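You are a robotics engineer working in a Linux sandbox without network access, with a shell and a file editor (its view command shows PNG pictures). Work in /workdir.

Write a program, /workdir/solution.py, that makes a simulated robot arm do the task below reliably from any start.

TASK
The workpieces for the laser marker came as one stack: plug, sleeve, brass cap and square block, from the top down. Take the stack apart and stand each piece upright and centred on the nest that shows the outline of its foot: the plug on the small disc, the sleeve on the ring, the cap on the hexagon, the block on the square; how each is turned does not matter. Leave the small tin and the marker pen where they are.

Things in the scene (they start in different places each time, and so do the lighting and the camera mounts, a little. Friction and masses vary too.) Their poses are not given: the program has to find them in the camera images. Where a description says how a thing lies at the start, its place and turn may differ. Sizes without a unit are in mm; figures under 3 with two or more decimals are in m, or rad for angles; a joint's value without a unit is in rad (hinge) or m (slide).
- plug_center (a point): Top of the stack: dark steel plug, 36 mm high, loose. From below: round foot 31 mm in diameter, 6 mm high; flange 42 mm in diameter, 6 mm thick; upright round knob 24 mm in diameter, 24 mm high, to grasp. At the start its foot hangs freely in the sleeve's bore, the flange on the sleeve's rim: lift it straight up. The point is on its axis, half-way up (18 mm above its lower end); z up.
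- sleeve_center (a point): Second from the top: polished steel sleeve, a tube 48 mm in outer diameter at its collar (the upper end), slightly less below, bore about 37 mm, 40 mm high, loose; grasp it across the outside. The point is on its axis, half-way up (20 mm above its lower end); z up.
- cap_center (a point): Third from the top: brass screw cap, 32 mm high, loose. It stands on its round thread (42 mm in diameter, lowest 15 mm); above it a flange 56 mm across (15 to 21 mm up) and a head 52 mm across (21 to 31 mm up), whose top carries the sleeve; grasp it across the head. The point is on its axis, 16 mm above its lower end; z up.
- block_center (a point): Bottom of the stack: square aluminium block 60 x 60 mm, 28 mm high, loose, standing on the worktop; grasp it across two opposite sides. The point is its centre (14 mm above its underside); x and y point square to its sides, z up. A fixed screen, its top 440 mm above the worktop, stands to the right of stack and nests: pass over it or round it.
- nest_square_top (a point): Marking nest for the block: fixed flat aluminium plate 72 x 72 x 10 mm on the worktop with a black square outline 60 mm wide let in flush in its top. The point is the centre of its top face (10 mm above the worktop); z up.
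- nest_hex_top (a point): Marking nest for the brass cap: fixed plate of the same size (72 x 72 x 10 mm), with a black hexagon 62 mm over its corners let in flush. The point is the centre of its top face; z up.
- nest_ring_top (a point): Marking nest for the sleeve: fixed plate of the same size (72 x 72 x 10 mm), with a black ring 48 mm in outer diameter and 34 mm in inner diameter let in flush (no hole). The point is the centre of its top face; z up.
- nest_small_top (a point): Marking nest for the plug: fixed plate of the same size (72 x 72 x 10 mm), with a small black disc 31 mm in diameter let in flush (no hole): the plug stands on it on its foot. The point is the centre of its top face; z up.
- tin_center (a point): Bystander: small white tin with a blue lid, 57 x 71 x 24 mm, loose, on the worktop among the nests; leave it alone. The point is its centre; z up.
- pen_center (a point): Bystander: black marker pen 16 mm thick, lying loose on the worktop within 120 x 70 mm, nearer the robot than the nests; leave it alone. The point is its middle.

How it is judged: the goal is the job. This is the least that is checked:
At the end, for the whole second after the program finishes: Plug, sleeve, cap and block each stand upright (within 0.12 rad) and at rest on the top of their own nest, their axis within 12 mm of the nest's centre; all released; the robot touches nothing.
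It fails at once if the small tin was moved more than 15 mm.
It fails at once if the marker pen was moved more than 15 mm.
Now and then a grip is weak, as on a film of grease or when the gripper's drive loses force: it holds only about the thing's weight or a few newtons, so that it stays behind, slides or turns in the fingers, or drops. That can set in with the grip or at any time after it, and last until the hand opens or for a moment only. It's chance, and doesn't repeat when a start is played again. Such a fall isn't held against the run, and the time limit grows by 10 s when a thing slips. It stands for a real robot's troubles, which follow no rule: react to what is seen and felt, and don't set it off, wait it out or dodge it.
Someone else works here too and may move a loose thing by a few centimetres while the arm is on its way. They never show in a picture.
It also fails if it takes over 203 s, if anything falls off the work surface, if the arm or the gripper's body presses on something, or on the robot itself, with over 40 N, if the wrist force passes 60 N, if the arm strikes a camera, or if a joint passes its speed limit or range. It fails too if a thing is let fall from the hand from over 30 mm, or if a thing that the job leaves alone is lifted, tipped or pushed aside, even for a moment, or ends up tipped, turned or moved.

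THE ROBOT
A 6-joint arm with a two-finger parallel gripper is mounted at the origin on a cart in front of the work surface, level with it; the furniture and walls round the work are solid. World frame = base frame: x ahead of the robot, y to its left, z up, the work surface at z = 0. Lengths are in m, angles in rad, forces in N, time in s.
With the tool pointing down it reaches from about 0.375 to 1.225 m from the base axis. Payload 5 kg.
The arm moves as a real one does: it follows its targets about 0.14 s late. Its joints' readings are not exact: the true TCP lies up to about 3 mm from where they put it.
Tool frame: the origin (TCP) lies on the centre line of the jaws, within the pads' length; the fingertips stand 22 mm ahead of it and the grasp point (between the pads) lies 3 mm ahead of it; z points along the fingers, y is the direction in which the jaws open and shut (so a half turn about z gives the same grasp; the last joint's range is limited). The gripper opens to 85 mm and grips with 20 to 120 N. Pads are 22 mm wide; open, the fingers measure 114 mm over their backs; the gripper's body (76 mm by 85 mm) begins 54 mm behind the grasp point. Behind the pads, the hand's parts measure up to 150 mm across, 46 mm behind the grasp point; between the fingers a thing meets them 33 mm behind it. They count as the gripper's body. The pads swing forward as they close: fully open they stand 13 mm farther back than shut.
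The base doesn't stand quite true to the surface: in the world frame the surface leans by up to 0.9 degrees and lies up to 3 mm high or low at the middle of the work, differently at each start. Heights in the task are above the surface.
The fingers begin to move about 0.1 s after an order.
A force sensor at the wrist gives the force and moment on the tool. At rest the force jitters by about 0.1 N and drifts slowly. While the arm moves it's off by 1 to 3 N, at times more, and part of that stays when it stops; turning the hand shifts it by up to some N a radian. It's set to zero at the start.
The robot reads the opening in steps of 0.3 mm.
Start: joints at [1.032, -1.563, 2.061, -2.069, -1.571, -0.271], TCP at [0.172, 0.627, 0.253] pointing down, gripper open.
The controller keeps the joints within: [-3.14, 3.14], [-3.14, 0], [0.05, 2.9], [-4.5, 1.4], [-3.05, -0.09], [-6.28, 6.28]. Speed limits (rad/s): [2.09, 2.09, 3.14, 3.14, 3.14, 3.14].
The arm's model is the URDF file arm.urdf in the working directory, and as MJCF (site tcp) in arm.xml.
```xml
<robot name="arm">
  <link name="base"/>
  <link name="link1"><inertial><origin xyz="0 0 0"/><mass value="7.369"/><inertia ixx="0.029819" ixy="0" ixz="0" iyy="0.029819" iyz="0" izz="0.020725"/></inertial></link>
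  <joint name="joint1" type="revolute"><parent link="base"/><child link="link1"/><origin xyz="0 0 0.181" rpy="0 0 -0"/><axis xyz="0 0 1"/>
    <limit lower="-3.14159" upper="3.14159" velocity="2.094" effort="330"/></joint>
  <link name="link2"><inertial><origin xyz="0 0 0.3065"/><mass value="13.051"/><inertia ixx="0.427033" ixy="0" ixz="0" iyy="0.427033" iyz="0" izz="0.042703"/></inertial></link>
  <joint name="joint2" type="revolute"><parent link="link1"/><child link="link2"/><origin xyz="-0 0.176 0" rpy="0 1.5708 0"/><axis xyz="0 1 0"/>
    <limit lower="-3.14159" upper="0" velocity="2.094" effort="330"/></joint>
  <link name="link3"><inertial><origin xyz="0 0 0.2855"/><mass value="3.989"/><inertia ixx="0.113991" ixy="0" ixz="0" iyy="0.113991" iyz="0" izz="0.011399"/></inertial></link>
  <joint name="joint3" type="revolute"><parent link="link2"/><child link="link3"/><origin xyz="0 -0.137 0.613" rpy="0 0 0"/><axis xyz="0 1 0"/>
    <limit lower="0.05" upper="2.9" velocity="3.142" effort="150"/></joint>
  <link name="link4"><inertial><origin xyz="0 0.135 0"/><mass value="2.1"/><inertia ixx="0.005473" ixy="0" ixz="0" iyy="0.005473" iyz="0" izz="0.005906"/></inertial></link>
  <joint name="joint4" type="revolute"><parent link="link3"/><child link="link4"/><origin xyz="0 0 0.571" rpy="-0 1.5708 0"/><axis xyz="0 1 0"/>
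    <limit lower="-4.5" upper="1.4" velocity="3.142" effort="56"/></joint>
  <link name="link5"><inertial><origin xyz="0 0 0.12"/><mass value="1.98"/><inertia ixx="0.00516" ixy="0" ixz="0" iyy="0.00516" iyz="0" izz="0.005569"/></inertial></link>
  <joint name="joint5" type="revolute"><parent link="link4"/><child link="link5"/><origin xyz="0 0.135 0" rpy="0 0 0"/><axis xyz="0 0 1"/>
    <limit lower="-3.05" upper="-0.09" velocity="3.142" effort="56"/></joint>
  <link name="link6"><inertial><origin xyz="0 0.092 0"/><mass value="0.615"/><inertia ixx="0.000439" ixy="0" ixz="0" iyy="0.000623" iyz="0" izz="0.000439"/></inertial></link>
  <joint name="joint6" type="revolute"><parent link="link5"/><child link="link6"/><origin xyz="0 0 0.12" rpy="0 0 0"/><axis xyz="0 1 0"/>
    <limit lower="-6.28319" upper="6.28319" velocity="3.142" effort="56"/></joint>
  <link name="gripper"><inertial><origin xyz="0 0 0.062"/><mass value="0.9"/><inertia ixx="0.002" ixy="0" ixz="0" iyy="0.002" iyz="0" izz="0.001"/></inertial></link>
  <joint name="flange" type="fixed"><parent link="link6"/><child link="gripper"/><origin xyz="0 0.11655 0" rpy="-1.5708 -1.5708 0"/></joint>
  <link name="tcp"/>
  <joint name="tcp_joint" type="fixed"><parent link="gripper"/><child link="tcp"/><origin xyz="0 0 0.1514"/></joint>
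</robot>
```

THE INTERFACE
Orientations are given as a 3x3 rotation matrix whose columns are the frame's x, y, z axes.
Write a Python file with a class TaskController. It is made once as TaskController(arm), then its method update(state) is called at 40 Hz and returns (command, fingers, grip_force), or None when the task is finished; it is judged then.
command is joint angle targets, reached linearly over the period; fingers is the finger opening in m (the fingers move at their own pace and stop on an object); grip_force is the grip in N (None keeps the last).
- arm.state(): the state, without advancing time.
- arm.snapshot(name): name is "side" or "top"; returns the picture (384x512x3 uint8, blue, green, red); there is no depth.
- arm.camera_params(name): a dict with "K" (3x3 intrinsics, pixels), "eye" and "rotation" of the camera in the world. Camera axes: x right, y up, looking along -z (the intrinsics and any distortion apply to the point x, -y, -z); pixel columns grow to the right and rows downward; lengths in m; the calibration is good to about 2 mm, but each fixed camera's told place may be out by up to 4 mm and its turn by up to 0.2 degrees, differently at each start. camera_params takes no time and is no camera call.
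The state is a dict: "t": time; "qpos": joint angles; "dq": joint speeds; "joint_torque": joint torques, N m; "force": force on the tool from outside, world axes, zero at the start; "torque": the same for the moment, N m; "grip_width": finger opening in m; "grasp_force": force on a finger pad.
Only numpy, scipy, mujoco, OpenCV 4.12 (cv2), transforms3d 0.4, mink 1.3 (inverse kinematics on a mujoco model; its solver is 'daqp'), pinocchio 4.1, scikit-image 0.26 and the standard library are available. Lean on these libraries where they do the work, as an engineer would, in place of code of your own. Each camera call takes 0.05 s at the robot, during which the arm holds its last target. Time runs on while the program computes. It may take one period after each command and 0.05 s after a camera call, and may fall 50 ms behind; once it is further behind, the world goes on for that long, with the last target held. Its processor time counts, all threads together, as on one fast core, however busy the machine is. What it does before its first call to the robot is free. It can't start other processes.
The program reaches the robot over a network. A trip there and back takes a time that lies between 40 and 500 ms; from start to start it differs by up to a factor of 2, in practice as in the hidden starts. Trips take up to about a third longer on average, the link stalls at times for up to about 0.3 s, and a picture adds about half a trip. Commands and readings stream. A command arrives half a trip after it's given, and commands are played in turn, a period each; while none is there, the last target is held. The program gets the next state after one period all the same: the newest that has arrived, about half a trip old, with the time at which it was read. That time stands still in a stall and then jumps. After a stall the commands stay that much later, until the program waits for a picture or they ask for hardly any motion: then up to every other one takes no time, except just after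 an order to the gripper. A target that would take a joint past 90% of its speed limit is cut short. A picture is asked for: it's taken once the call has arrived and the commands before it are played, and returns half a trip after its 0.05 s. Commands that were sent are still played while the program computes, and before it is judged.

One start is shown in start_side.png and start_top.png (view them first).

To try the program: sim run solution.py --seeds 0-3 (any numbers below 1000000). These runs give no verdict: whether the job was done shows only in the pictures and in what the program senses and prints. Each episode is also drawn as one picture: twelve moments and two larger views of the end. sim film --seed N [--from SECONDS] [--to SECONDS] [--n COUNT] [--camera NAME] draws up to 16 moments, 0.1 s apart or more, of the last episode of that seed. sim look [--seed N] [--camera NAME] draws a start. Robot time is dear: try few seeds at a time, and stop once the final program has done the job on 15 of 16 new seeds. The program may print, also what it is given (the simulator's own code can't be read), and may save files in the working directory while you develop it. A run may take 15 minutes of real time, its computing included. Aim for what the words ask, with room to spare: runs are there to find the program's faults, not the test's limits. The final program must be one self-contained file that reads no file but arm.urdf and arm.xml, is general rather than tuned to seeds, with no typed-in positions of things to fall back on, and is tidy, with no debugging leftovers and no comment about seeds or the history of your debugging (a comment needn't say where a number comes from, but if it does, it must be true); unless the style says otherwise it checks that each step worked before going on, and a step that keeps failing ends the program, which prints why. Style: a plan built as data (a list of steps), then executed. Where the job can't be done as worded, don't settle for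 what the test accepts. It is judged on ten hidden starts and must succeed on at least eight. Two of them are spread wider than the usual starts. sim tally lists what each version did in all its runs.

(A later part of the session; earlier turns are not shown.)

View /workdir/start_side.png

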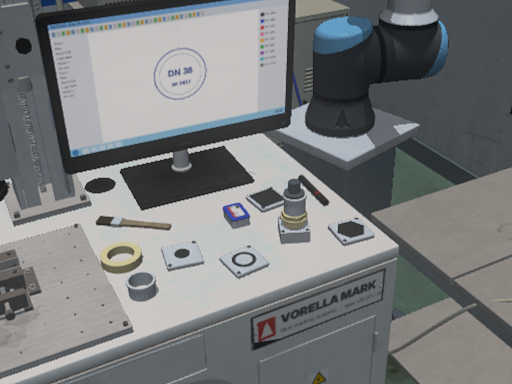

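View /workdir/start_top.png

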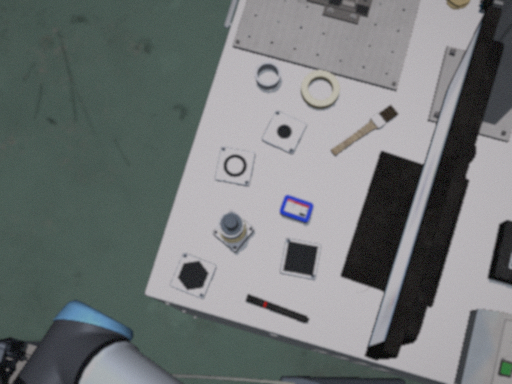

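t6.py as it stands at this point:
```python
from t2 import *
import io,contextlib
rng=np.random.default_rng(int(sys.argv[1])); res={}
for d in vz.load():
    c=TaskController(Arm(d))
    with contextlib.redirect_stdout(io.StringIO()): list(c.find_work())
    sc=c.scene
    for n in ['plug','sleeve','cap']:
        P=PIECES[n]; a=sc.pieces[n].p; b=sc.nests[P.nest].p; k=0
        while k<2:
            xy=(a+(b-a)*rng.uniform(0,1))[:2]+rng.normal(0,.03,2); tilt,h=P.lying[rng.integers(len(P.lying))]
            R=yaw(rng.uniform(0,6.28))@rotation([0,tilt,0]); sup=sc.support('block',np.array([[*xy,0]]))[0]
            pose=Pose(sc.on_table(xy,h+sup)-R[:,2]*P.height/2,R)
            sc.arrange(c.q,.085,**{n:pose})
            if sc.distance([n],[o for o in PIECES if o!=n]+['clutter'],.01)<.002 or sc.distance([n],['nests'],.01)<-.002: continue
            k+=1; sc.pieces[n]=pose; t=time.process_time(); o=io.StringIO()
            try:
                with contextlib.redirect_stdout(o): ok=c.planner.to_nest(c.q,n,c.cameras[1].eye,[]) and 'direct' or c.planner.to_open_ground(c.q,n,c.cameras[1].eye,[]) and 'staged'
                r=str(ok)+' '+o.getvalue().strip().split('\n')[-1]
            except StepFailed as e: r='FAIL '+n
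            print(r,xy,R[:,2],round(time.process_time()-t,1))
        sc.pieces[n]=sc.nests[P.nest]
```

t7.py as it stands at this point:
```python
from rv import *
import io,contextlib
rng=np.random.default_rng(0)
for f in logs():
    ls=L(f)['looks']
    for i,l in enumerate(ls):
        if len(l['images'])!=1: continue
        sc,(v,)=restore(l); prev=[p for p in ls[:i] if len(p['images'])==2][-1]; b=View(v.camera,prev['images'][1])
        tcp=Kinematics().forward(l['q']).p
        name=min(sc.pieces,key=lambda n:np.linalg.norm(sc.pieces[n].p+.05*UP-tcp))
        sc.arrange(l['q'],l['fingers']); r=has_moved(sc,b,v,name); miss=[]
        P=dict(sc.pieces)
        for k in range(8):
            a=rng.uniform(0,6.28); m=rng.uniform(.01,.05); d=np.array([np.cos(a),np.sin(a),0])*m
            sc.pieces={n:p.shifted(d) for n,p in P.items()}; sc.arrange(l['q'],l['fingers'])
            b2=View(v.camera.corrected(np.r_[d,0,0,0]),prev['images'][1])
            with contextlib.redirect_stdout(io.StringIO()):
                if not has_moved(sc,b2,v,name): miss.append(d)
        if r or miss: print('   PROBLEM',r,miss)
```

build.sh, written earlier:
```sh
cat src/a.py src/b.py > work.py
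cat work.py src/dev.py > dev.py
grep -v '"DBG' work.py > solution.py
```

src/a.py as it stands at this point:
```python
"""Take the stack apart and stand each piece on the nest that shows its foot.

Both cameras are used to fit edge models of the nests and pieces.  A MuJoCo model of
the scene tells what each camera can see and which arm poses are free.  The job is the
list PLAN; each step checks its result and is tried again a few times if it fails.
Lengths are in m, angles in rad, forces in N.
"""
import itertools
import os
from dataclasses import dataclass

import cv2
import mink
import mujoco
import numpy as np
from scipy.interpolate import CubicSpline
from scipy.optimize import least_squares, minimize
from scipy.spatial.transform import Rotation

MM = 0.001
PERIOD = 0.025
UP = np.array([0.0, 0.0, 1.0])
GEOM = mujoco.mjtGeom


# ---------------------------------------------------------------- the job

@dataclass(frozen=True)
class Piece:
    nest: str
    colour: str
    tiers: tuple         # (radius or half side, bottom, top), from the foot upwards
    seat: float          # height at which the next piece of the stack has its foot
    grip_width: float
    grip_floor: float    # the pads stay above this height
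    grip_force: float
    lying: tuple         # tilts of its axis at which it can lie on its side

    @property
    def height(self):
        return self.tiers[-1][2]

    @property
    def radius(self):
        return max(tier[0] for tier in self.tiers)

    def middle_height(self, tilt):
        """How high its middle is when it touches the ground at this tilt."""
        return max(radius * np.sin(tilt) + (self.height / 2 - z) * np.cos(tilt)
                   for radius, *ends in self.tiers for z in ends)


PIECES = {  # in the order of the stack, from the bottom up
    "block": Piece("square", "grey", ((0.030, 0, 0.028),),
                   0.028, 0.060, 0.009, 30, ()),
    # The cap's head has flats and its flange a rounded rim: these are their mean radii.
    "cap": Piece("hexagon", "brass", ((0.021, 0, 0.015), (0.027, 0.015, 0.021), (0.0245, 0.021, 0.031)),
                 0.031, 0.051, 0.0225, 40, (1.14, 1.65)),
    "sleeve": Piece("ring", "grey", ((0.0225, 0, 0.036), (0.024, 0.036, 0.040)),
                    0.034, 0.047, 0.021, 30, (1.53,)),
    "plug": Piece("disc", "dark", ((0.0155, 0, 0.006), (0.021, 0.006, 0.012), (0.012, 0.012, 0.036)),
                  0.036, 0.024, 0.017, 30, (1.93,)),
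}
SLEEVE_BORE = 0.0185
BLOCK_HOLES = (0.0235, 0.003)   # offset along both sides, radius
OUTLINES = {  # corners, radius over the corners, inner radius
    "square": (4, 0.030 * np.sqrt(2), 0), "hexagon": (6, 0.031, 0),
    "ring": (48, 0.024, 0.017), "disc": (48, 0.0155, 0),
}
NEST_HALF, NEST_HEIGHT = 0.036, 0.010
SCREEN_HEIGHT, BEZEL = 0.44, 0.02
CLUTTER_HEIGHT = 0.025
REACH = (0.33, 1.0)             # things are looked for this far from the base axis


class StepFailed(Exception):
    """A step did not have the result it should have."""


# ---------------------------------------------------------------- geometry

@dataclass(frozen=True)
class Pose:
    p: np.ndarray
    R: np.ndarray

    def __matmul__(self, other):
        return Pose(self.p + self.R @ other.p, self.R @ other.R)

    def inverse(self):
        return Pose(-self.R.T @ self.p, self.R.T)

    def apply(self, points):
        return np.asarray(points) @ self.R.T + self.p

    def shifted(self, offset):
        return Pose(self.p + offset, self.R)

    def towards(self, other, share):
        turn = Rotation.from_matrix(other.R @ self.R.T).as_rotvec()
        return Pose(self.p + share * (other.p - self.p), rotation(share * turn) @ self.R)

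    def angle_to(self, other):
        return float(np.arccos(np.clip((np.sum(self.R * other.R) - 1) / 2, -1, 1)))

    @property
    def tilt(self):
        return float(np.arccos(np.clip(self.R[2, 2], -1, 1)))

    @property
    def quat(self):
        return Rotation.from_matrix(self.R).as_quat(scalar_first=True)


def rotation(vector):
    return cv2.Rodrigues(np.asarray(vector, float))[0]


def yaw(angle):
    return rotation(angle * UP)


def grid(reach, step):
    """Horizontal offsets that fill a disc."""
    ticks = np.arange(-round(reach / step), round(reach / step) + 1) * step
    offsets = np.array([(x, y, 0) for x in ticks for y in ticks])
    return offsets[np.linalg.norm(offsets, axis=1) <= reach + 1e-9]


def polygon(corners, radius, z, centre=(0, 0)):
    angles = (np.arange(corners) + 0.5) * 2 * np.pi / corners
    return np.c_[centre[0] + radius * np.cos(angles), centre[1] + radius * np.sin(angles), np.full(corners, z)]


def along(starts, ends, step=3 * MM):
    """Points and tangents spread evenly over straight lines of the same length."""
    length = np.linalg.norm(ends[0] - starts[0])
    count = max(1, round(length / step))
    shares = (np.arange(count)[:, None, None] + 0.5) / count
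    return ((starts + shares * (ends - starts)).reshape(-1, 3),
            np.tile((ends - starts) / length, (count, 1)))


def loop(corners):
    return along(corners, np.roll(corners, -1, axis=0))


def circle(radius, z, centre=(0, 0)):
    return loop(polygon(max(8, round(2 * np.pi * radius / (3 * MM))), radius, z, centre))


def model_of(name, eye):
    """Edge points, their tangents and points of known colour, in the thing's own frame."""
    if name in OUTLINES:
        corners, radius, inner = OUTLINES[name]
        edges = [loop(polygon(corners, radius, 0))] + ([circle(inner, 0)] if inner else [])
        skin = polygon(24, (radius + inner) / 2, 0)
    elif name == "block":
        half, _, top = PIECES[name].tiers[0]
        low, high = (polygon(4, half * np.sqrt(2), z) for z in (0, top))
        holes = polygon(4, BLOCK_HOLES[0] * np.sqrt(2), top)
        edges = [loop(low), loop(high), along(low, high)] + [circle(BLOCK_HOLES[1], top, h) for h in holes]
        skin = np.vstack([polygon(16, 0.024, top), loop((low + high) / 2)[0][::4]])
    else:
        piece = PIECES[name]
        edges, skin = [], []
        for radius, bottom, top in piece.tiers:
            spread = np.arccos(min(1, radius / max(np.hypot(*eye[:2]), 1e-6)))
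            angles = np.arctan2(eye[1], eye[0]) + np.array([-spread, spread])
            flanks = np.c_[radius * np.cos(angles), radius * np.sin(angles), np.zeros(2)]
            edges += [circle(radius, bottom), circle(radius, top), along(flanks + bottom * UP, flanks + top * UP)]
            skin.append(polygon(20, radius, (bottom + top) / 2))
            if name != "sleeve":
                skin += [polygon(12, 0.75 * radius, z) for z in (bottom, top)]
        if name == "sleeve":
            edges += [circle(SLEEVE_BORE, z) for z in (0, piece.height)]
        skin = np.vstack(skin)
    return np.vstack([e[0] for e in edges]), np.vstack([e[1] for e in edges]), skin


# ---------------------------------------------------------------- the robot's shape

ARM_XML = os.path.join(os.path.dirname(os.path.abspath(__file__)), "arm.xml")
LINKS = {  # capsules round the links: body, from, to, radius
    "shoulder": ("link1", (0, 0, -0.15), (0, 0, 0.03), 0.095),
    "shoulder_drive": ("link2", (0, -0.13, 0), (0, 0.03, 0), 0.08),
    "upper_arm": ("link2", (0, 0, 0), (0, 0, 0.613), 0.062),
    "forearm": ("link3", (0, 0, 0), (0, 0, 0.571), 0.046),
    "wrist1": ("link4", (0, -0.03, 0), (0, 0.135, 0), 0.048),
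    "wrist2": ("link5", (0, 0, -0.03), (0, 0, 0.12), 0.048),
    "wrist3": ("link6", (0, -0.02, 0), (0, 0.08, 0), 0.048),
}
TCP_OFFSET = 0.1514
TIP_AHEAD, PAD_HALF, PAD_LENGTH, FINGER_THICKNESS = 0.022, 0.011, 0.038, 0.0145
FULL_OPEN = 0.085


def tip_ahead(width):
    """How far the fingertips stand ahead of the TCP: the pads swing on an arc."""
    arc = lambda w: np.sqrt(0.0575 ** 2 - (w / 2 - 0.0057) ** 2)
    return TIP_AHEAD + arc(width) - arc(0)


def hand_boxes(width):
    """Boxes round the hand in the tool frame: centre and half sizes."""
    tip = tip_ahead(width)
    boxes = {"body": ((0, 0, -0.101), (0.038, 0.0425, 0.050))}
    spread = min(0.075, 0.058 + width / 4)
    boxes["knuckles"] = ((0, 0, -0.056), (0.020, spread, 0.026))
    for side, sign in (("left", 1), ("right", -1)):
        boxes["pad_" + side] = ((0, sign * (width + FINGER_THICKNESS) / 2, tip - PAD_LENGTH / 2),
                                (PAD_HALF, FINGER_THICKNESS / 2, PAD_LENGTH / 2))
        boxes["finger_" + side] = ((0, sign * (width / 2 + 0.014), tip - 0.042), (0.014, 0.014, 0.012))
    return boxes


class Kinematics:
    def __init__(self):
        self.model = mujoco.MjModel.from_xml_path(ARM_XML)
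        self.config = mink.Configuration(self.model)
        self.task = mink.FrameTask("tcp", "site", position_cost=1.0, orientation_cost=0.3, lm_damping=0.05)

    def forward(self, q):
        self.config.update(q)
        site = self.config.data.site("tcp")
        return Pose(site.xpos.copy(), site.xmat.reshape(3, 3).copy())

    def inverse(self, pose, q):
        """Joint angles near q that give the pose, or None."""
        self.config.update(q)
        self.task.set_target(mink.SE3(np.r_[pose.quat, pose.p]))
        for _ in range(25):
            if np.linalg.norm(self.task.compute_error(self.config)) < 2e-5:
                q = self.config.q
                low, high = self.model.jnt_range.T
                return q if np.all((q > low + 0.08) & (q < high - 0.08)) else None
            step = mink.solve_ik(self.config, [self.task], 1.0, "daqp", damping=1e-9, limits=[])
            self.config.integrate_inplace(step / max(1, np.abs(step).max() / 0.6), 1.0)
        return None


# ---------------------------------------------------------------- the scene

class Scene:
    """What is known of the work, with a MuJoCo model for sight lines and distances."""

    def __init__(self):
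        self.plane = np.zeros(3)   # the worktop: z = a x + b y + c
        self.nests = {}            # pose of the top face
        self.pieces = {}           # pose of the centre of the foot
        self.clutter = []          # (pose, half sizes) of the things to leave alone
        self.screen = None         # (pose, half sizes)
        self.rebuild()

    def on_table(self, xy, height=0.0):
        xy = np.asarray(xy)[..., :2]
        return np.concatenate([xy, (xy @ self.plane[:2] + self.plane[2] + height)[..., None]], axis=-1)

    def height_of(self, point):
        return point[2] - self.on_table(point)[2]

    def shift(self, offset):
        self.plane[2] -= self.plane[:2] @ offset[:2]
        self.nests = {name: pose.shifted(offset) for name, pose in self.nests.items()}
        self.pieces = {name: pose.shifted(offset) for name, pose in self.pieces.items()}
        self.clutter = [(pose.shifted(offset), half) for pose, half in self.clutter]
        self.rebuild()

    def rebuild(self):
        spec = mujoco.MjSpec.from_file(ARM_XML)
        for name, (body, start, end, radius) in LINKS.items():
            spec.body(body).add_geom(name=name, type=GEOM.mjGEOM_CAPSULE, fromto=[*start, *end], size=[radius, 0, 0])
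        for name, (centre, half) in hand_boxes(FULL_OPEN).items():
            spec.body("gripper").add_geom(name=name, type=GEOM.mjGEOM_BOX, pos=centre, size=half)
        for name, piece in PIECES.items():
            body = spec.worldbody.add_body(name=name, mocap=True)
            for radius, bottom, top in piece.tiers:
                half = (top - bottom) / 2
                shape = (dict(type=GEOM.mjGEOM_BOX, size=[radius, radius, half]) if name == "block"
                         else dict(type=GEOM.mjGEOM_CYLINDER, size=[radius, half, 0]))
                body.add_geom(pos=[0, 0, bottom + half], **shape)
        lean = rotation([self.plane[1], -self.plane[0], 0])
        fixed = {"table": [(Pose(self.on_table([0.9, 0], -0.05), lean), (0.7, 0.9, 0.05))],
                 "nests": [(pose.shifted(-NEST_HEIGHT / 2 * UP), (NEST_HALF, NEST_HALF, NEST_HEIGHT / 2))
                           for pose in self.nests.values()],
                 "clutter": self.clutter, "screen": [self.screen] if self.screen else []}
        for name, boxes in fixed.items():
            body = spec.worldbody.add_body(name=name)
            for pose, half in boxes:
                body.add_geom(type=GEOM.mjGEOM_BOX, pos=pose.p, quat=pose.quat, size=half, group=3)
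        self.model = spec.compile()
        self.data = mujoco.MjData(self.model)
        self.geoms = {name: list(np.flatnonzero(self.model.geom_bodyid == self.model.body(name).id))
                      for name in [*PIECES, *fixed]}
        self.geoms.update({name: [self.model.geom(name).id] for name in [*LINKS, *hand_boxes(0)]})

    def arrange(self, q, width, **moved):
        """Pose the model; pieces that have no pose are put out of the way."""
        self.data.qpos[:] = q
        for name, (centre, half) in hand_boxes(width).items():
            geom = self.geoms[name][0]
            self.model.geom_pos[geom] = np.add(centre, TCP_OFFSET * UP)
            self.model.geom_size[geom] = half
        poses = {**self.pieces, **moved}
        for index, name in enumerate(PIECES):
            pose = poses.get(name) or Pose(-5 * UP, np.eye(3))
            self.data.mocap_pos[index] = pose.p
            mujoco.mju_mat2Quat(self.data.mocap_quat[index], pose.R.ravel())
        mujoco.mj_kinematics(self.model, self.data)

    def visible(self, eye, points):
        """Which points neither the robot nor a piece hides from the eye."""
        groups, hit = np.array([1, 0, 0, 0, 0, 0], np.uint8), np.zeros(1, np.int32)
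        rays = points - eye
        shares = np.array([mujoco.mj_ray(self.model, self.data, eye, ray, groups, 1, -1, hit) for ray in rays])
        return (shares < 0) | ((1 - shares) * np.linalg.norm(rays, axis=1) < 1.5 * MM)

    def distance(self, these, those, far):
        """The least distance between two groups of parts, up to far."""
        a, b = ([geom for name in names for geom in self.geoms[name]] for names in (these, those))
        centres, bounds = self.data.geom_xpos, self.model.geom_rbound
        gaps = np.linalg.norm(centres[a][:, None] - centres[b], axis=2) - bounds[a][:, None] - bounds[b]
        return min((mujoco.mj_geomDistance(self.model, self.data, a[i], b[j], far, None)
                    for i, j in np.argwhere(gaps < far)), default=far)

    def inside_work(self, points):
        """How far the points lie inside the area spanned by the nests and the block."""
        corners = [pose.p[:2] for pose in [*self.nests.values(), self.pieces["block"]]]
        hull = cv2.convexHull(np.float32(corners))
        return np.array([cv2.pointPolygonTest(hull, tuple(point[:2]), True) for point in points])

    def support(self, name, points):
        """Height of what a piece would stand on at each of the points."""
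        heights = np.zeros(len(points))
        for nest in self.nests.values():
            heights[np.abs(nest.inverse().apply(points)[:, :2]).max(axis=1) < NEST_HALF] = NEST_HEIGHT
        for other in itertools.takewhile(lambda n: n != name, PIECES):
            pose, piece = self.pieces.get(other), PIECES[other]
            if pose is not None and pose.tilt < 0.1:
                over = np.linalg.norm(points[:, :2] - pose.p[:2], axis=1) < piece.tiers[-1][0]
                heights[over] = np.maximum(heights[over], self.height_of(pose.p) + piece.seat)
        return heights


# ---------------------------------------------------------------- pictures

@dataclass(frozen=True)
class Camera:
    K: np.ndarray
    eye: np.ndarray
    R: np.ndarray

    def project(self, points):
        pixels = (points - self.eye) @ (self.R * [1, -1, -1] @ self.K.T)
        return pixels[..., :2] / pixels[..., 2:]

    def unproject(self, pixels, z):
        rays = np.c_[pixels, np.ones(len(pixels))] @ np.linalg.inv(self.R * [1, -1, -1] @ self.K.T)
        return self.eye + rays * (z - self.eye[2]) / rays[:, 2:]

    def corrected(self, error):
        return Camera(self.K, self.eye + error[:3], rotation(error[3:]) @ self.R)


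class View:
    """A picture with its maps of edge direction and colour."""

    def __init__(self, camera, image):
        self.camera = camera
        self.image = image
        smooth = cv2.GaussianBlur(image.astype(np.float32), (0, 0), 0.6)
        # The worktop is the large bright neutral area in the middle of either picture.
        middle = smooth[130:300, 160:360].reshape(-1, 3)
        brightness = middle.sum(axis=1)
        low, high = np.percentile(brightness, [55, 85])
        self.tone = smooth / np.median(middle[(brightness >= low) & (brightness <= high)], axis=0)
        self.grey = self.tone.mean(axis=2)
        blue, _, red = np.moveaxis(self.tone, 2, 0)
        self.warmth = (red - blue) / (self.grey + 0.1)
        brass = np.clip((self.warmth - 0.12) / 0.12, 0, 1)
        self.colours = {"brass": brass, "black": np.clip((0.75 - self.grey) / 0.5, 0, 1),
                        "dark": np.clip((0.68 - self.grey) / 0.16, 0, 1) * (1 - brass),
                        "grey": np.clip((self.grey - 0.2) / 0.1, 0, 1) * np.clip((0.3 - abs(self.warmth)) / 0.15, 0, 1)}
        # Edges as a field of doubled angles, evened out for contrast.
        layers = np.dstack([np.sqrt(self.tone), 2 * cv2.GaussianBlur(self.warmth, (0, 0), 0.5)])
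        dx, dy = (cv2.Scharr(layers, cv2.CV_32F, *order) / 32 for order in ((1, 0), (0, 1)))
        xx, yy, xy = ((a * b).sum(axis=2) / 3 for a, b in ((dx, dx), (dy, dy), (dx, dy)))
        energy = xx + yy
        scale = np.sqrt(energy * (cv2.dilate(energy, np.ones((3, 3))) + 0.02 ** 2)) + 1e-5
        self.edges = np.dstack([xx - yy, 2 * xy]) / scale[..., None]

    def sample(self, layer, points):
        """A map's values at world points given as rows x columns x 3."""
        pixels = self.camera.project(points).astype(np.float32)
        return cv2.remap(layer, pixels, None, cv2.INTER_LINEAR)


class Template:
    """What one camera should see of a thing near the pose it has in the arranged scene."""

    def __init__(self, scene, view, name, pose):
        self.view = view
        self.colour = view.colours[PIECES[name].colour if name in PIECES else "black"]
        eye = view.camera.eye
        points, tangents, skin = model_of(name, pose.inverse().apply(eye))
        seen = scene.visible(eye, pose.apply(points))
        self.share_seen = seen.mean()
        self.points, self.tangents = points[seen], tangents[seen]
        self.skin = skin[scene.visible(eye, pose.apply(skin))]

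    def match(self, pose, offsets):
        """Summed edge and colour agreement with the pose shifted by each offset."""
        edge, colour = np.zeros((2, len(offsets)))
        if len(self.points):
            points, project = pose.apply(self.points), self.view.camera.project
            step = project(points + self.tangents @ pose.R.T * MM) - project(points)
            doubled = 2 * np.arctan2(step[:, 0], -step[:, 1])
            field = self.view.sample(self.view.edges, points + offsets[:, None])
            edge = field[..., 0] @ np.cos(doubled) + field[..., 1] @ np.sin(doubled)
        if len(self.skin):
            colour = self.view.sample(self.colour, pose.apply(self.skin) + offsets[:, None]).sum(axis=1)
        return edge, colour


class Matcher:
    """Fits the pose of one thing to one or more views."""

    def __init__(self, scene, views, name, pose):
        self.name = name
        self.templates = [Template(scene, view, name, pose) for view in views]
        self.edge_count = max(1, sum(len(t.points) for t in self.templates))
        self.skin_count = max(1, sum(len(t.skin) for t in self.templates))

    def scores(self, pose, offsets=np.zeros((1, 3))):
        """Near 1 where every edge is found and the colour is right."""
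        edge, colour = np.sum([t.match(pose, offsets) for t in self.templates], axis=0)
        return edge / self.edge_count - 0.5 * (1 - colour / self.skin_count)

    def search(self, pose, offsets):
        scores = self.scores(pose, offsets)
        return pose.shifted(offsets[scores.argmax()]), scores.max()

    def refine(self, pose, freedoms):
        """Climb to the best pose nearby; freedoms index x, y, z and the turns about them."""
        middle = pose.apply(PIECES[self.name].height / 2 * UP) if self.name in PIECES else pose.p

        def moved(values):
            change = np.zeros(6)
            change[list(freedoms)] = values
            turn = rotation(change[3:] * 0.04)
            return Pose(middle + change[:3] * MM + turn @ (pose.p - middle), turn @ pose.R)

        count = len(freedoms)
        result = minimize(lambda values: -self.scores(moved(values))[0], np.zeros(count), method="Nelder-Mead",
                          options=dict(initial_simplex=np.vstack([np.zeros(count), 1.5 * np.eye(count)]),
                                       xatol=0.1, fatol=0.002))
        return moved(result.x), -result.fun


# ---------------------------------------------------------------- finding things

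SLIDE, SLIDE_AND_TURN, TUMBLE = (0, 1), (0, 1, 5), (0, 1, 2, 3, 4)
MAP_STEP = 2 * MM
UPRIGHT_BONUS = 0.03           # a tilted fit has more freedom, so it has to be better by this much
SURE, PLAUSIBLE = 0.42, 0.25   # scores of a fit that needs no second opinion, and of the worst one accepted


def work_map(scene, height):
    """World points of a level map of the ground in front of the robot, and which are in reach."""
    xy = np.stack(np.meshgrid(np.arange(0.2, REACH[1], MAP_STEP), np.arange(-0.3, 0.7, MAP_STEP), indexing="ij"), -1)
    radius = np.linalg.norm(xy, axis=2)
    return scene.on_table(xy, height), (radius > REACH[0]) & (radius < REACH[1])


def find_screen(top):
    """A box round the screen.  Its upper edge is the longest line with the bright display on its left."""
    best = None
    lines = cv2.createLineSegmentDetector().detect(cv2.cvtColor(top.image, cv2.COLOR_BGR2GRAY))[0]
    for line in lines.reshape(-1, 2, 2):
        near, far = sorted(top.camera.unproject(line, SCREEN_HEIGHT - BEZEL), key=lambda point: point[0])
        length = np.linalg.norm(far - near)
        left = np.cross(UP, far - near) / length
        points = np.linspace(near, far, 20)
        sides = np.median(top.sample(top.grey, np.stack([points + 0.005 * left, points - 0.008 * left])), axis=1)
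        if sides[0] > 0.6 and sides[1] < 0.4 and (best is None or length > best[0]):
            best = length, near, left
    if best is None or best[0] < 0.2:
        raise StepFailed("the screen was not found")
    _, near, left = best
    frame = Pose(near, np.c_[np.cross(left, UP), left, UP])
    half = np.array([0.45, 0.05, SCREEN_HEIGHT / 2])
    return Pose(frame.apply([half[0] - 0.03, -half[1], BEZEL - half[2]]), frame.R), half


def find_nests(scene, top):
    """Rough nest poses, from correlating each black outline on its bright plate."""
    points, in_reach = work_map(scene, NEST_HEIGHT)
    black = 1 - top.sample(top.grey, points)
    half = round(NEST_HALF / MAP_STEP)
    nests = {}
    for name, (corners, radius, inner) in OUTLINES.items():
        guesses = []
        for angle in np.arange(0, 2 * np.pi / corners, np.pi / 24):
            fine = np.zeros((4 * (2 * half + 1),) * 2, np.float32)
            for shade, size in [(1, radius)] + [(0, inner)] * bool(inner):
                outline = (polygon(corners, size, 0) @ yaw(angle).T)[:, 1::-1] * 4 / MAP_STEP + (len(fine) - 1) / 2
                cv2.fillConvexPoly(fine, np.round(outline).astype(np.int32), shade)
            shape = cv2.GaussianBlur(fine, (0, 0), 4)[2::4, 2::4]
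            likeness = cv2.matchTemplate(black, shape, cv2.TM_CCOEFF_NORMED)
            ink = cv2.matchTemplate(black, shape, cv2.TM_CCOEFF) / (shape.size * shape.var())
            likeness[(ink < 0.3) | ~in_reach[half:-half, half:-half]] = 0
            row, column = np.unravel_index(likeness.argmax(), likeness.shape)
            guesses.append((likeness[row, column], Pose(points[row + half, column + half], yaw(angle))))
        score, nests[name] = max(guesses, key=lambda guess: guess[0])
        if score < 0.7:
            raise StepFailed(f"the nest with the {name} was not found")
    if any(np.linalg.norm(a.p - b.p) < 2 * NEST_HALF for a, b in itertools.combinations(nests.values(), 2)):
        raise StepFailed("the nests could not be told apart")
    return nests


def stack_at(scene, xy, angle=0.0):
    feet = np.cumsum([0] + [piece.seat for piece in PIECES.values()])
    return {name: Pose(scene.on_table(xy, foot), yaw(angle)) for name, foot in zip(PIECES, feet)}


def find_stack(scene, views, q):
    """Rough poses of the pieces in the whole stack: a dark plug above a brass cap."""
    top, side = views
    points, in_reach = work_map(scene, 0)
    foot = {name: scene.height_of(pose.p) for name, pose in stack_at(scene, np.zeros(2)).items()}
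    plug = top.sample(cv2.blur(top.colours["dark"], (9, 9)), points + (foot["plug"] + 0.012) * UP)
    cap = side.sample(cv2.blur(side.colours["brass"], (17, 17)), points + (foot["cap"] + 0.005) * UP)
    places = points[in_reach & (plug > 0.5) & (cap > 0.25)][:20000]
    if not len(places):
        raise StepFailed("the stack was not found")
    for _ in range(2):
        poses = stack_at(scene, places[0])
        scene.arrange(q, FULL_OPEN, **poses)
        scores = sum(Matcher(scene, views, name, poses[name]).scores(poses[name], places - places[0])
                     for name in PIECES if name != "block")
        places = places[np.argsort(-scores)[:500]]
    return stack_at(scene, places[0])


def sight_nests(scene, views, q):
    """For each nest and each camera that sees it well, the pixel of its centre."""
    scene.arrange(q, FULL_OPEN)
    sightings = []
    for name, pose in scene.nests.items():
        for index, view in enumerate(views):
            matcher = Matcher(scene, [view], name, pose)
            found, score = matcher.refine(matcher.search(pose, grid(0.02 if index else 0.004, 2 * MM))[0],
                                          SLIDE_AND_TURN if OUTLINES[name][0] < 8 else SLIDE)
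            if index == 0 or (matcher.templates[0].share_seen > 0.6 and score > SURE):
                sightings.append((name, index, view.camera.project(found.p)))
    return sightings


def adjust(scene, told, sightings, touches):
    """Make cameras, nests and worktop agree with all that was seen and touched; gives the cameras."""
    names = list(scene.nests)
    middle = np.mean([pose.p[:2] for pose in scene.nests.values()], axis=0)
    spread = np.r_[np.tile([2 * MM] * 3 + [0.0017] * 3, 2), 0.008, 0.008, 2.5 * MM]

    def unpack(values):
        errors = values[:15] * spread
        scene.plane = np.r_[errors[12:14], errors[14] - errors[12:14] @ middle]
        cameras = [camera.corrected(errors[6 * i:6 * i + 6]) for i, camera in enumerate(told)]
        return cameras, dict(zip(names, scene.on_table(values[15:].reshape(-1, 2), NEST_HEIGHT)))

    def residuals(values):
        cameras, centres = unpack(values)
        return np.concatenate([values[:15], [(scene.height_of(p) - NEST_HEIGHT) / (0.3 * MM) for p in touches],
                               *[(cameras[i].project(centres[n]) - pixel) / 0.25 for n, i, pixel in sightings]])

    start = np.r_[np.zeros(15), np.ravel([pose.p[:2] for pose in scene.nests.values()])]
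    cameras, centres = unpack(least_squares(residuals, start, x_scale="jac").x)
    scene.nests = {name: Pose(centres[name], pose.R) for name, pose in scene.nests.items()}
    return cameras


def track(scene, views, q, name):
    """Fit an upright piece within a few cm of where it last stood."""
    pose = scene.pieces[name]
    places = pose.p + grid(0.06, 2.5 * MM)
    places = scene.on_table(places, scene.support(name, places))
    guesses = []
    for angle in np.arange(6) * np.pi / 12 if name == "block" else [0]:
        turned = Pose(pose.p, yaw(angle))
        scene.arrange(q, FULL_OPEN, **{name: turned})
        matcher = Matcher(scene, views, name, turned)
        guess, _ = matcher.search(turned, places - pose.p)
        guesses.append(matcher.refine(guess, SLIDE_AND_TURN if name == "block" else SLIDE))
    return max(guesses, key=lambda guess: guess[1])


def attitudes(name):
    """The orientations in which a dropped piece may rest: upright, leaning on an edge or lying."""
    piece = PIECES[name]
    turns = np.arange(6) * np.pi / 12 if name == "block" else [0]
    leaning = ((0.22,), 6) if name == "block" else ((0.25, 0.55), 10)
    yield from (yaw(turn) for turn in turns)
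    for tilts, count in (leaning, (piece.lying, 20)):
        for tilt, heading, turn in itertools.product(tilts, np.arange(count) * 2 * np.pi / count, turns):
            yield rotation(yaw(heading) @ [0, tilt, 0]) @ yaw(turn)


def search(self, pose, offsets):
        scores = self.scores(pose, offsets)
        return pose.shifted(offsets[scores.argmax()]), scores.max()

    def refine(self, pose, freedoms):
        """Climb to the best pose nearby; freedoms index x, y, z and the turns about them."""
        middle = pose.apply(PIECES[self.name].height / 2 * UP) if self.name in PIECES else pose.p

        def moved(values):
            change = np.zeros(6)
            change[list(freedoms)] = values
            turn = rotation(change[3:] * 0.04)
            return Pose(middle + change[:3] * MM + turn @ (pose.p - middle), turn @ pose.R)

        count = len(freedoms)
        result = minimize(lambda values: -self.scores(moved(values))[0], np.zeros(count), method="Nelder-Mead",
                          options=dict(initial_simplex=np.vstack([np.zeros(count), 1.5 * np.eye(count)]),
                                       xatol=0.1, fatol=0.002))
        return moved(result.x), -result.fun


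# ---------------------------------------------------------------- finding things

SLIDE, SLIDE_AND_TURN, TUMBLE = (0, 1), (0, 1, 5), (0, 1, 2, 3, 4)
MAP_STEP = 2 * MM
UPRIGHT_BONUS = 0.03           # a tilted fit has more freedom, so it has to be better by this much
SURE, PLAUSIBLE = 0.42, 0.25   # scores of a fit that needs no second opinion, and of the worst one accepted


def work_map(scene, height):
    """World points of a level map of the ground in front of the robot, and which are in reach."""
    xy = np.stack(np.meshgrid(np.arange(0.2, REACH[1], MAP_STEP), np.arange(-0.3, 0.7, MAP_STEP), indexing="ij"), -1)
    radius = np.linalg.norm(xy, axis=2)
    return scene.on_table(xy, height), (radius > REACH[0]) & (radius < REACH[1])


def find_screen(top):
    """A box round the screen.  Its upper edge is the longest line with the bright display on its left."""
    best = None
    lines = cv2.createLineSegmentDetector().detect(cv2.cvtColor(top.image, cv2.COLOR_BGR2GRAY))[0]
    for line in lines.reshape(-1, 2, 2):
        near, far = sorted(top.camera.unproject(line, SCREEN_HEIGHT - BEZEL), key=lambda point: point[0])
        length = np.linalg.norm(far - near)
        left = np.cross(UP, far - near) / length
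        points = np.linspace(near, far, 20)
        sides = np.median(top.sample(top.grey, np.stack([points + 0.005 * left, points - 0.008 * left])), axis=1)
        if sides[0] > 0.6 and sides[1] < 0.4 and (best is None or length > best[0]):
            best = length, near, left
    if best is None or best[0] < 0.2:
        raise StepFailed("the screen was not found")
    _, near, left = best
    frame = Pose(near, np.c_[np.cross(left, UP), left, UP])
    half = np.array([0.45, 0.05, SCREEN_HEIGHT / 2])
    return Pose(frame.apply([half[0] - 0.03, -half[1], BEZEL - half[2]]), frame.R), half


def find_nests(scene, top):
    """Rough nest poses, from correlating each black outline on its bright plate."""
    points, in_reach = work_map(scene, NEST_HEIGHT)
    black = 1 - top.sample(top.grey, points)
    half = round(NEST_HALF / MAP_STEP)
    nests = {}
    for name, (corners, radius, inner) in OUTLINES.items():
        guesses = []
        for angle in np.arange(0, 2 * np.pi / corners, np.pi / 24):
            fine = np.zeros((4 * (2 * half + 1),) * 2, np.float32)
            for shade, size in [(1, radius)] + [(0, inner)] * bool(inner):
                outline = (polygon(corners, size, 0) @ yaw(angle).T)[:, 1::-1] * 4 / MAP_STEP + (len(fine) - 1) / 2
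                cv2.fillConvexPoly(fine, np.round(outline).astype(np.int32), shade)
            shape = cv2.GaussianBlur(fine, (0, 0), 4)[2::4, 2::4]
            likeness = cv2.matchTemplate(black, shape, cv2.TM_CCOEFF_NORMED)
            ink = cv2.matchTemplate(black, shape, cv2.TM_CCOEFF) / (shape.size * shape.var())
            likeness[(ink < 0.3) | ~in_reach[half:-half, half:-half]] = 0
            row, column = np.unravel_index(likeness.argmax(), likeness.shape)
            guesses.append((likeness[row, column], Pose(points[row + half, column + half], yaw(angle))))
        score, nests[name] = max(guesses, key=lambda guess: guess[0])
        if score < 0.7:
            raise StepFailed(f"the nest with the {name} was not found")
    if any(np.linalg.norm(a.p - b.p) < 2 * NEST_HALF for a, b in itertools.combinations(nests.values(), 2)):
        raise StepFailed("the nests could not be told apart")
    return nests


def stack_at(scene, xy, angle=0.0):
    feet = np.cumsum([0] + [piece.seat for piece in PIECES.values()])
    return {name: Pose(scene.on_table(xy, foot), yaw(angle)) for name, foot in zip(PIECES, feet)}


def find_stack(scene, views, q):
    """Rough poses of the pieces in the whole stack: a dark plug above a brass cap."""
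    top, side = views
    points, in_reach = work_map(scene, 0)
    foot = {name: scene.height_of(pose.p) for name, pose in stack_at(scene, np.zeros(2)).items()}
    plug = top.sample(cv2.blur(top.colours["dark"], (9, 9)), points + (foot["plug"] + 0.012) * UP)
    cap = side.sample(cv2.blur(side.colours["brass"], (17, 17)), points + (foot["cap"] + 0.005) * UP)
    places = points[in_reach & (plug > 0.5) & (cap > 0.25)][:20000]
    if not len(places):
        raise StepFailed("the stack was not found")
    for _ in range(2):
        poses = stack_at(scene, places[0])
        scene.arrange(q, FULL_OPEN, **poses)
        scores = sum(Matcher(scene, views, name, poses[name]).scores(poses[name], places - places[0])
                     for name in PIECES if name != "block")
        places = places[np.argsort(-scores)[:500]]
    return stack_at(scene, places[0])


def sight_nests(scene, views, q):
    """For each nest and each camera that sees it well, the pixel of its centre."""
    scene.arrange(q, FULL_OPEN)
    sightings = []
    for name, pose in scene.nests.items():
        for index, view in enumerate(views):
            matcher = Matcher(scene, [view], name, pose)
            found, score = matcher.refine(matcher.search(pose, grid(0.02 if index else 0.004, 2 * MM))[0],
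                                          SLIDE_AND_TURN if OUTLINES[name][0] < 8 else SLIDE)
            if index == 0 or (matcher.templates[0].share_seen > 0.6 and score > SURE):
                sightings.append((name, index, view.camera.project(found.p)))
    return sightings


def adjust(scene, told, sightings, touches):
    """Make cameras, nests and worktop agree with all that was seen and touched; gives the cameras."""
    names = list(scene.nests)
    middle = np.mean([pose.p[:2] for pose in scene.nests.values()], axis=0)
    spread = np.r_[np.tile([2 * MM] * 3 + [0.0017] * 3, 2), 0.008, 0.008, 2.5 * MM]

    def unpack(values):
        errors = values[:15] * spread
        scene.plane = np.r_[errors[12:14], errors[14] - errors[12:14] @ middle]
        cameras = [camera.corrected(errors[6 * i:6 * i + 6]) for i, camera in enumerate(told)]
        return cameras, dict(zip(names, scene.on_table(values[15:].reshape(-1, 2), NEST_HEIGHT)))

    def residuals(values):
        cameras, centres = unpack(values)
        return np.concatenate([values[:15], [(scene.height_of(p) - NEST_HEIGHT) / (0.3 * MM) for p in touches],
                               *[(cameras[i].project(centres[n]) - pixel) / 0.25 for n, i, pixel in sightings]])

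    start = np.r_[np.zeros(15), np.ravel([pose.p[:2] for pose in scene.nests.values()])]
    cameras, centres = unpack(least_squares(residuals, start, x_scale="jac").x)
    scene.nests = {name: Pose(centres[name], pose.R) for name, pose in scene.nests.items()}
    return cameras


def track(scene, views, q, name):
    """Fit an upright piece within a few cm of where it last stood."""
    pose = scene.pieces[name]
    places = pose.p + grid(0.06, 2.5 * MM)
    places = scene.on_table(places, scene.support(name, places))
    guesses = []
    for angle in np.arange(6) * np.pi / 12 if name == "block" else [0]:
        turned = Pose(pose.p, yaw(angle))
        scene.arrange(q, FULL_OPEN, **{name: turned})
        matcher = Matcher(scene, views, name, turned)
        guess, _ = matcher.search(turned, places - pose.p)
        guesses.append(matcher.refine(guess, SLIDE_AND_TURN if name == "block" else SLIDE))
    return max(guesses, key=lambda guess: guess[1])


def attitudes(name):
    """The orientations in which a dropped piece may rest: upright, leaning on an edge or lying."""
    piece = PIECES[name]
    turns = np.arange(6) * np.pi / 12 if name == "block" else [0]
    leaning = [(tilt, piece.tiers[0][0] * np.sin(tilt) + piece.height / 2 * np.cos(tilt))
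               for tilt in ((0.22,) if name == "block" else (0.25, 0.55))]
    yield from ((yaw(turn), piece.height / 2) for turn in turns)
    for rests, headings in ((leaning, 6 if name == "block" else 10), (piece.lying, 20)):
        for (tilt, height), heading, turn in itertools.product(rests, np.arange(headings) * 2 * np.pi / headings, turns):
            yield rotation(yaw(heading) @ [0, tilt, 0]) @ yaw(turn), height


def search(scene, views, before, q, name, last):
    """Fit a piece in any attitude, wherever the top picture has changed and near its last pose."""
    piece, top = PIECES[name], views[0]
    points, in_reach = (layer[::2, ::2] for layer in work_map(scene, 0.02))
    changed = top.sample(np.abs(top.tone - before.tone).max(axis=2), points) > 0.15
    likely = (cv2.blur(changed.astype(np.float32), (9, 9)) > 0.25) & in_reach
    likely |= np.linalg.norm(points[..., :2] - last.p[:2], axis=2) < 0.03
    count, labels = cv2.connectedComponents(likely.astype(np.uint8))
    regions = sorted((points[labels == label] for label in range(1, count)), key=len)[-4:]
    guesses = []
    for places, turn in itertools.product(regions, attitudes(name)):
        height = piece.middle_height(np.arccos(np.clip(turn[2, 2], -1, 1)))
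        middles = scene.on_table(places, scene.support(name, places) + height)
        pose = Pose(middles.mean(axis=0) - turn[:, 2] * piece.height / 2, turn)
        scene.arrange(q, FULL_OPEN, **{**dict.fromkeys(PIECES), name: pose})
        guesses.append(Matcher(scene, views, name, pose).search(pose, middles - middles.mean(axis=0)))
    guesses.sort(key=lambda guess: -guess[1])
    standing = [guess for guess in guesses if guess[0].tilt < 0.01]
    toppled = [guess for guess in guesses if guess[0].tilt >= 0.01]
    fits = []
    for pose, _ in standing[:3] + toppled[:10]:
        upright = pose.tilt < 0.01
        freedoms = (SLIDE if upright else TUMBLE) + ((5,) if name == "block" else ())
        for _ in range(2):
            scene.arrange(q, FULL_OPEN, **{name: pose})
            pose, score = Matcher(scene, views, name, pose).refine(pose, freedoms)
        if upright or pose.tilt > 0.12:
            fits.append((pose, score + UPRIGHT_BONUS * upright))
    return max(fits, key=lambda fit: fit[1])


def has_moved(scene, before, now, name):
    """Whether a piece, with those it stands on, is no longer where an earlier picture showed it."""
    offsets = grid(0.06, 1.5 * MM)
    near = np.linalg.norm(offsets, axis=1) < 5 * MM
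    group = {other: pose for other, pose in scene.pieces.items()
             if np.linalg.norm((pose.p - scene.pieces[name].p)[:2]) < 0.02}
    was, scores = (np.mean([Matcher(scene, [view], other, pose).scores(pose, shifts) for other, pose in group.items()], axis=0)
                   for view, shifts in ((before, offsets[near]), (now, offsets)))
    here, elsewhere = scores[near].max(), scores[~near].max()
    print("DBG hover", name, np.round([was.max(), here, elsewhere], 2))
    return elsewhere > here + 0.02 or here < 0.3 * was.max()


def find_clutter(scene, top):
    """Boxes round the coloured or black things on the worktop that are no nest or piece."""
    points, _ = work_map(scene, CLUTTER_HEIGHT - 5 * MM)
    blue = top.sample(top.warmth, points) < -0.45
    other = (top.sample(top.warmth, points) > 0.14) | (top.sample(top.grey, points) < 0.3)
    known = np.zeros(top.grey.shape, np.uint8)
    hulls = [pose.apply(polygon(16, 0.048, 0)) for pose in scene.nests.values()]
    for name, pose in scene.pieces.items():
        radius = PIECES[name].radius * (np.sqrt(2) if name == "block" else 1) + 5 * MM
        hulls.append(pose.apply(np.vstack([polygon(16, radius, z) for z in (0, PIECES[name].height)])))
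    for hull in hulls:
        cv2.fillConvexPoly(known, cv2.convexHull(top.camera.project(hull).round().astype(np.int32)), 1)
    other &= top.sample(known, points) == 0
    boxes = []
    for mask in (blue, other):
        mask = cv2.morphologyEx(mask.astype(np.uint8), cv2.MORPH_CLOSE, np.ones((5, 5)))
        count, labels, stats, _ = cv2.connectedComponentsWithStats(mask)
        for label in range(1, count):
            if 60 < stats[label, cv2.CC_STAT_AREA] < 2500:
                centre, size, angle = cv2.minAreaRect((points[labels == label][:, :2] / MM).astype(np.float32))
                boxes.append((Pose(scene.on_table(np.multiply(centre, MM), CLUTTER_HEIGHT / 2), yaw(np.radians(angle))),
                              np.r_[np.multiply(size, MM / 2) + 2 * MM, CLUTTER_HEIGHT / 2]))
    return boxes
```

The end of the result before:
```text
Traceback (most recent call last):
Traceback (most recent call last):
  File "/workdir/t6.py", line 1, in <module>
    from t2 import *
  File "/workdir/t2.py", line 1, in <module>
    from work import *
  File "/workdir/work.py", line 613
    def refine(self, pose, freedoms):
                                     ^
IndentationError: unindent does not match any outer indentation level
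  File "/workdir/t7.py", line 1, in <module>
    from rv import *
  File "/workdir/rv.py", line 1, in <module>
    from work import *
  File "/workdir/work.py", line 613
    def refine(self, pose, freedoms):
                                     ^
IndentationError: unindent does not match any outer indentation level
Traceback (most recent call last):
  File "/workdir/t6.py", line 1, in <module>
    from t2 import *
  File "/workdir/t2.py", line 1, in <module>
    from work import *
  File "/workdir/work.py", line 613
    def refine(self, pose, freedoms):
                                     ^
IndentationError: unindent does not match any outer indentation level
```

```bash
cd /workdir; python - <<'E'
s=open('src/a.py').read()
a=s.index("\ndef search(self"); b=s.index("\ndef search(scene")
s=s[:a]+s[b:]
open('src/a.py','w').write(s)
E
sh build.sh; grep -n '^def \|^class ' work.py | awk '{print $2}' | tr '\n' ' '; wc -l work.py
export OMP_NUM_THREADS=1; python t6.py 0 >o1 & python t6.py 1 > o2 & python t7.py; wait; sort o1 o2
```

```text
Piece: StepFailed(Exception): Pose: rotation(vector): yaw(angle): grid(reach, polygon(corners, along(starts, loop(corners): circle(radius, model_of(name, tip_ahead(width): hand_boxes(width): Kinematics: Scene: Camera: View: Template: Matcher: work_map(scene, find_screen(top): find_nests(scene, stack_at(scene, find_stack(scene, sight_nests(scene, adjust(scene, track(scene, attitudes(name): search(scene, has_moved(scene, find_clutter(scene, Grasp: Transfer: grasp_at(height, past_axis(width): top_grasp(piece, waist_grasp(piece, toppled(heading, grip_depth(piece): Planner: rounded(poses, Step: TaskController: 1321 work.py
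DBG hover plug [0.44 0.39 0.31]
DBG hover sleeve [0.45 0.33 0.25]
DBG hover cap [0.5  0.4  0.31]
DBG hover cap [0.52 0.37 0.28]
DBG hover block [0.54 0.41 0.28]
DBG hover plug [0.46 0.37 0.34]
DBG hover sleeve [0.47 0.33 0.3 ]
DBG hover cap [0.5  0.35 0.27]
DBG hover block [0.58 0.32 0.19]
DBG hover plug [0.46 0.44 0.33]
DBG hover sleeve [0.46 0.46 0.43]
DBG hover cap [0.5  0.51 0.39]
DBG hover block [0.53 0.47 0.27]
DBG hover plug [0.5  0.43 0.39]
DBG hover sleeve [0.51 0.48 0.44]
DBG hover cap [0.54 0.53 0.45]
DBG hover cap [0.5  0.44 0.39]
DBG hover block [0.59 0.55 0.37]
DBG hover plug [0.53 0.44 0.35]
DBG hover sleeve [0.53 0.43 0.32]
DBG hover cap [0.5  0.39 0.29]
DBG hover block [0.5  0.48 0.36]
Traceback (most recent call last):
  File "/workdir/t6.py", line 11, in <module>
    xy=(a+(b-a)*rng.uniform(0,1))[:2]+rng.normal(0,.03,2); tilt,h=P.lying[rng.integers(len(P.lying))]
                                                           ^^^^^^
TypeError: cannot unpack non-iterable float object
Traceback (most recent call last):
  File "/workdir/t6.py", line 11, in <module>
    xy=(a+(b-a)*rng.uniform(0,1))[:2]+rng.normal(0,.03,2); tilt,h=P.lying[rng.integers(len(P.lying))]
                                                           ^^^^^^
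TypeError: cannot unpack non-iterable float object
```

```bash
cd /workdir; sed -i 's/near = np.linalg.norm(offsets, axis=1) < 5 \* MM/near = np.linalg.norm(offsets, axis=1) < 8 * MM/' src/a.py; sed -i 's/tilt,h=P.lying\[rng.integers(len(P.lying))\]/tilt=P.lying[rng.integers(len(P.lying))];h=P.middle_height(tilt)/' t6.py; sh build.sh; wc -l src/*
export OMP_NUM_THREADS=1; python t6.py 0 >o1 & python t6.py 1 > o2 & python t7.py | grep -B1 PROB; wait; sort o1 o2
```

```text
  675 src/a.py
  646 src/b.py
   26 src/dev.py
 1347 total
DBG hover sleeve [0.47 0.33 0.18]
   PROBLEM False [array([-0.008, -0.007,  0.   ])]
DBG hover cap [0.5  0.35 0.13]
   PROBLEM False [array([-0.002, -0.01 ,  0.   ])]
None DBG plan tight cap None 0.4 [0.395 0.135] [-0.726 -0.546  0.418] 0.2
None DBG plan tight cap None 0.4 [0.5   0.285] [ 0.894 -0.164  0.418] 0.4
None DBG plan tight cap None 0.4 [0.545 0.189] [ 0.991 -0.107 -0.079] 0.3
None DBG plan tight cap None 0.4 [0.556 0.303] [ 0.383 -0.92  -0.079] 0.3
None DBG plan tight cap None 0.4 [0.57  0.238] [ 0.748 -0.659 -0.079] 0.2
None DBG plan tight cap None 0.4 [0.653 0.188] [0.833 0.362 0.418] 0.3
None DBG plan tight plug None 0.4 [0.58  0.228] [ 0.652  0.671 -0.352] 0.3
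None DBG plan tight plug None 0.4 [0.614 0.115] [-0.662 -0.662 -0.352] 0.3
None DBG plan tight sleeve None 0.4 [0.585 0.213] [-0.61  -0.791  0.041] 0.2
None DBG plan tight sleeve None 0.4 [0.632 0.284] [0.577 0.815 0.041] 0.2
direct DBG plan cap lean 0.8 room 0.89 [0.525 0.243] [0.716 0.559 0.418] 0.7
direct DBG plan cap lean 0.8 room 1.0 [0.492 0.164] [ 0.616  0.784 -0.079] 0.3
direct DBG plan cap lean 0.8 room 1.0 [0.525 0.355] [ 0.911  0.405 -0.079] 2.0
direct DBG plan cap lean 0.95 room 0.93 [0.353 0.288] [ 0.019  0.997 -0.079] 0.3
direct DBG plan cap lean 1.2 room 1.0 [0.552 0.29 ] [-0.532 -0.736  0.418] 0.6
direct DBG plan plug lean 0.8 room 1.0 [0.388 0.364] [-0.799  0.488 -0.352] 0.2
direct DBG plan plug lean 0.8 room 1.0 [0.472 0.354] [ 0.224  0.909 -0.352] 0.4
direct DBG plan plug lean 0.8 room 1.0 [0.485 0.324] [ 0.142  0.925 -0.352] 0.2
direct DBG plan plug lean 0.8 room 1.0 [0.492 0.162] [ 0.664  0.659 -0.352] 0.3
direct DBG plan plug lean 0.8 room 1.0 [0.523 0.354] [ 0.887 -0.3   -0.352] 0.3
direct DBG plan plug lean 0.95 room 0.97 [0.524 0.296] [ 0.422  0.836 -0.352] 0.4
direct DBG plan plug lean 1.2 room 1.0 [0.66 0.16] [-0.713  0.606 -0.352] 0.3
direct DBG plan sleeve lean 0.65 room 0.94 [0.489 0.226] [ 0.983 -0.18   0.041] 0.6
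direct DBG plan sleeve lean 0.8 room 0.9 [0.492 0.224] [ 0.984 -0.174  0.041] 0.4
direct DBG plan sleeve lean 0.8 room 0.97 [0.566 0.226] [ 0.992 -0.123  0.041] 0.3
direct DBG plan sleeve lean 0.8 room 0.98 [0.521 0.289] [-0.961  0.275  0.041] 0.3
direct DBG plan sleeve lean 0.8 room 1.0 [0.503 0.284] [-0.791  0.611  0.041] 0.2
direct DBG plan sleeve lean 0.8 room 1.0 [0.522 0.219] [0.217 0.975 0.041] 0.3
direct DBG plan sleeve lean 0.8 room 1.0 [0.531 0.267] [0.517 0.855 0.041] 0.2
direct DBG plan sleeve lean 0.8 room 1.0 [0.539 0.317] [0.903 0.427 0.041] 0.2
direct DBG plan sleeve lean 0.8 room 1.0 [0.571 0.179] [-0.167  0.985  0.041] 0.2
direct DBG plan sleeve lean 0.8 room 1.0 [0.58  0.262] [ 0.991 -0.124  0.041] 0.1
direct DBG plan sleeve lean 0.8 room 1.0 [0.582 0.318] [0.001 0.999 0.041] 0.3
direct DBG plan sleeve lean 0.8 room 1.0 [0.631 0.318] [0.737 0.675 0.041] 0.2
direct DBG plan sleeve lean 0.8 room 1.0 [0.632 0.161] [0.586 0.809 0.041] 0.3
direct DBG plan sleeve lean 0.8 room 1.0 [0.674 0.283] [-0.271  0.962  0.041] 0.2
direct DBG plan sleeve lean 1.1 room 1.0 [0.456 0.294] [0.61  0.791 0.041] 0.5
direct DBG plan sleeve lean 1.1 room 1.0 [0.488 0.306] [0.938 0.343 0.041] 0.7
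direct DBG plan tight cap 0.52 0.5876314778814877 [0.559 0.152] [-0.562  0.714  0.418] 2.0
direct DBG plan tight cap 0.95 0.45146751814402625 [0.567 0.207] [-0.081  0.905  0.418] 0.3
direct DBG plan tight cap 1.1 0.5418533437290403 [0.624 0.283] [0.87  0.262 0.418] 0.3
direct DBG plan tight cap 1.2 0.7711399792166409 [0.423 0.302] [-0.774  0.628 -0.079] 0.3
direct DBG plan tight plug 1.1 0.717745156356796 [0.561 0.251] [-0.892  0.285 -0.352] 2.0
direct DBG plan tight plug 1.2 0.7726356915122308 [0.441 0.377] [ 0.479  0.804 -0.352] 0.6
direct DBG plan tight sleeve 0.52 0.7889332369841955 [0.506 0.202] [ 0.988 -0.15   0.041] 2.0
direct DBG plan tight sleeve 1.2 0.41724371206748817 [0.569 0.208] [-0.66   0.75   0.041] 0.2
direct DBG plan tight sleeve 1.2 0.42621174081655283 [0.626 0.335] [-0.474 -0.879  0.041] 0.4
staged DBG plan cap lean 1.1 room 1.0 [0.501 0.161] [-0.734  0.675 -0.079] 4.5
staged DBG plan cap lean 1.35 room 1.0 [0.597 0.236] [ 0.985  0.153 -0.079] 0.6
staged DBG plan cap lean 1.44 room 1.0 [0.525 0.238] [-0.73  -0.541  0.418] 0.4
staged DBG plan cap lean 1.65 room 0.84 [0.473 0.256] [-0.833 -0.548 -0.079] 0.7
staged DBG plan cap lean 1.65 room 1.0 [0.488 0.219] [-0.822  0.564 -0.079] 6.6
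staged DBG plan cap lean 1.65 room 1.0 [0.494 0.237] [-0.981 -0.176 -0.079] 0.6
staged DBG plan cap lean 1.65 room 1.0 [0.526 0.331] [-0.752 -0.655 -0.079] 0.5
staged DBG plan cap lean 2.2 room 1.0 [0.41 0.26] [ 0.73  -0.678 -0.079] 0.9
staged DBG plan plug lean 1.38 room 1.0 [0.432 0.189] [ 0.338  0.873 -0.352] 0.3
staged DBG plan plug lean 1.63 room 1.0 [0.431 0.29 ] [ 0.897  0.267 -0.352] 0.4
staged DBG plan plug lean 1.93 room 1.0 [0.52  0.205] [ 0.898 -0.266 -0.352] 0.4
staged DBG plan plug lean 1.93 room 1.0 [0.522 0.345] [-0.827  0.438 -0.352] 0.4
staged DBG plan plug lean 1.93 room 1.0 [0.546 0.265] [ 0.328 -0.877 -0.352] 0.5
staged DBG plan plug lean 2.23 room 0.85 [0.496 0.189] [-0.125 -0.928 -0.352] 0.5
staged DBG plan plug lean 2.23 room 1.0 [0.365 0.323] [ 0.801 -0.485 -0.352] 0.8
staged DBG plan plug lean 2.23 room 1.0 [0.396 0.267] [ 0.402 -0.845 -0.352] 0.5
staged DBG plan plug lean 2.23 room 1.0 [0.579 0.233] [ 0.608 -0.712 -0.352] 0.7
staged DBG plan plug lean 2.23 room 1.0 [0.673 0.173] [ 0.13  -0.927 -0.352] 0.6
staged DBG plan sleeve lean 1.53 room 1.0 [0.585 0.301] [-0.404 -0.914  0.041] 0.5
staged DBG plan sleeve lean 1.83 room 1.0 [0.445 0.298] [-0.014 -0.999  0.041] 0.4
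staged DBG plan sleeve lean 2.08 room 1.0 [0.574 0.207] [ 0.652 -0.757  0.041] 0.6
staged DBG plan tight cap 2.45 0.7020761046457702 [0.44  0.276] [ 0.972 -0.221 -0.079] 0.9
staged DBG plan tight plug 2.23 0.4361063872555394 [0.57 0.19] [-0.934 -0.062 -0.352] 0.4
staged DBG plan tight plug 2.23 0.6116637936210758 [0.511 0.344] [-0.91  -0.221 -0.352] 0.4
staged DBG plan tight plug 2.73 0.7353492200818765 [0.571 0.261] [-0.331 -0.876 -0.352] 1.0
```

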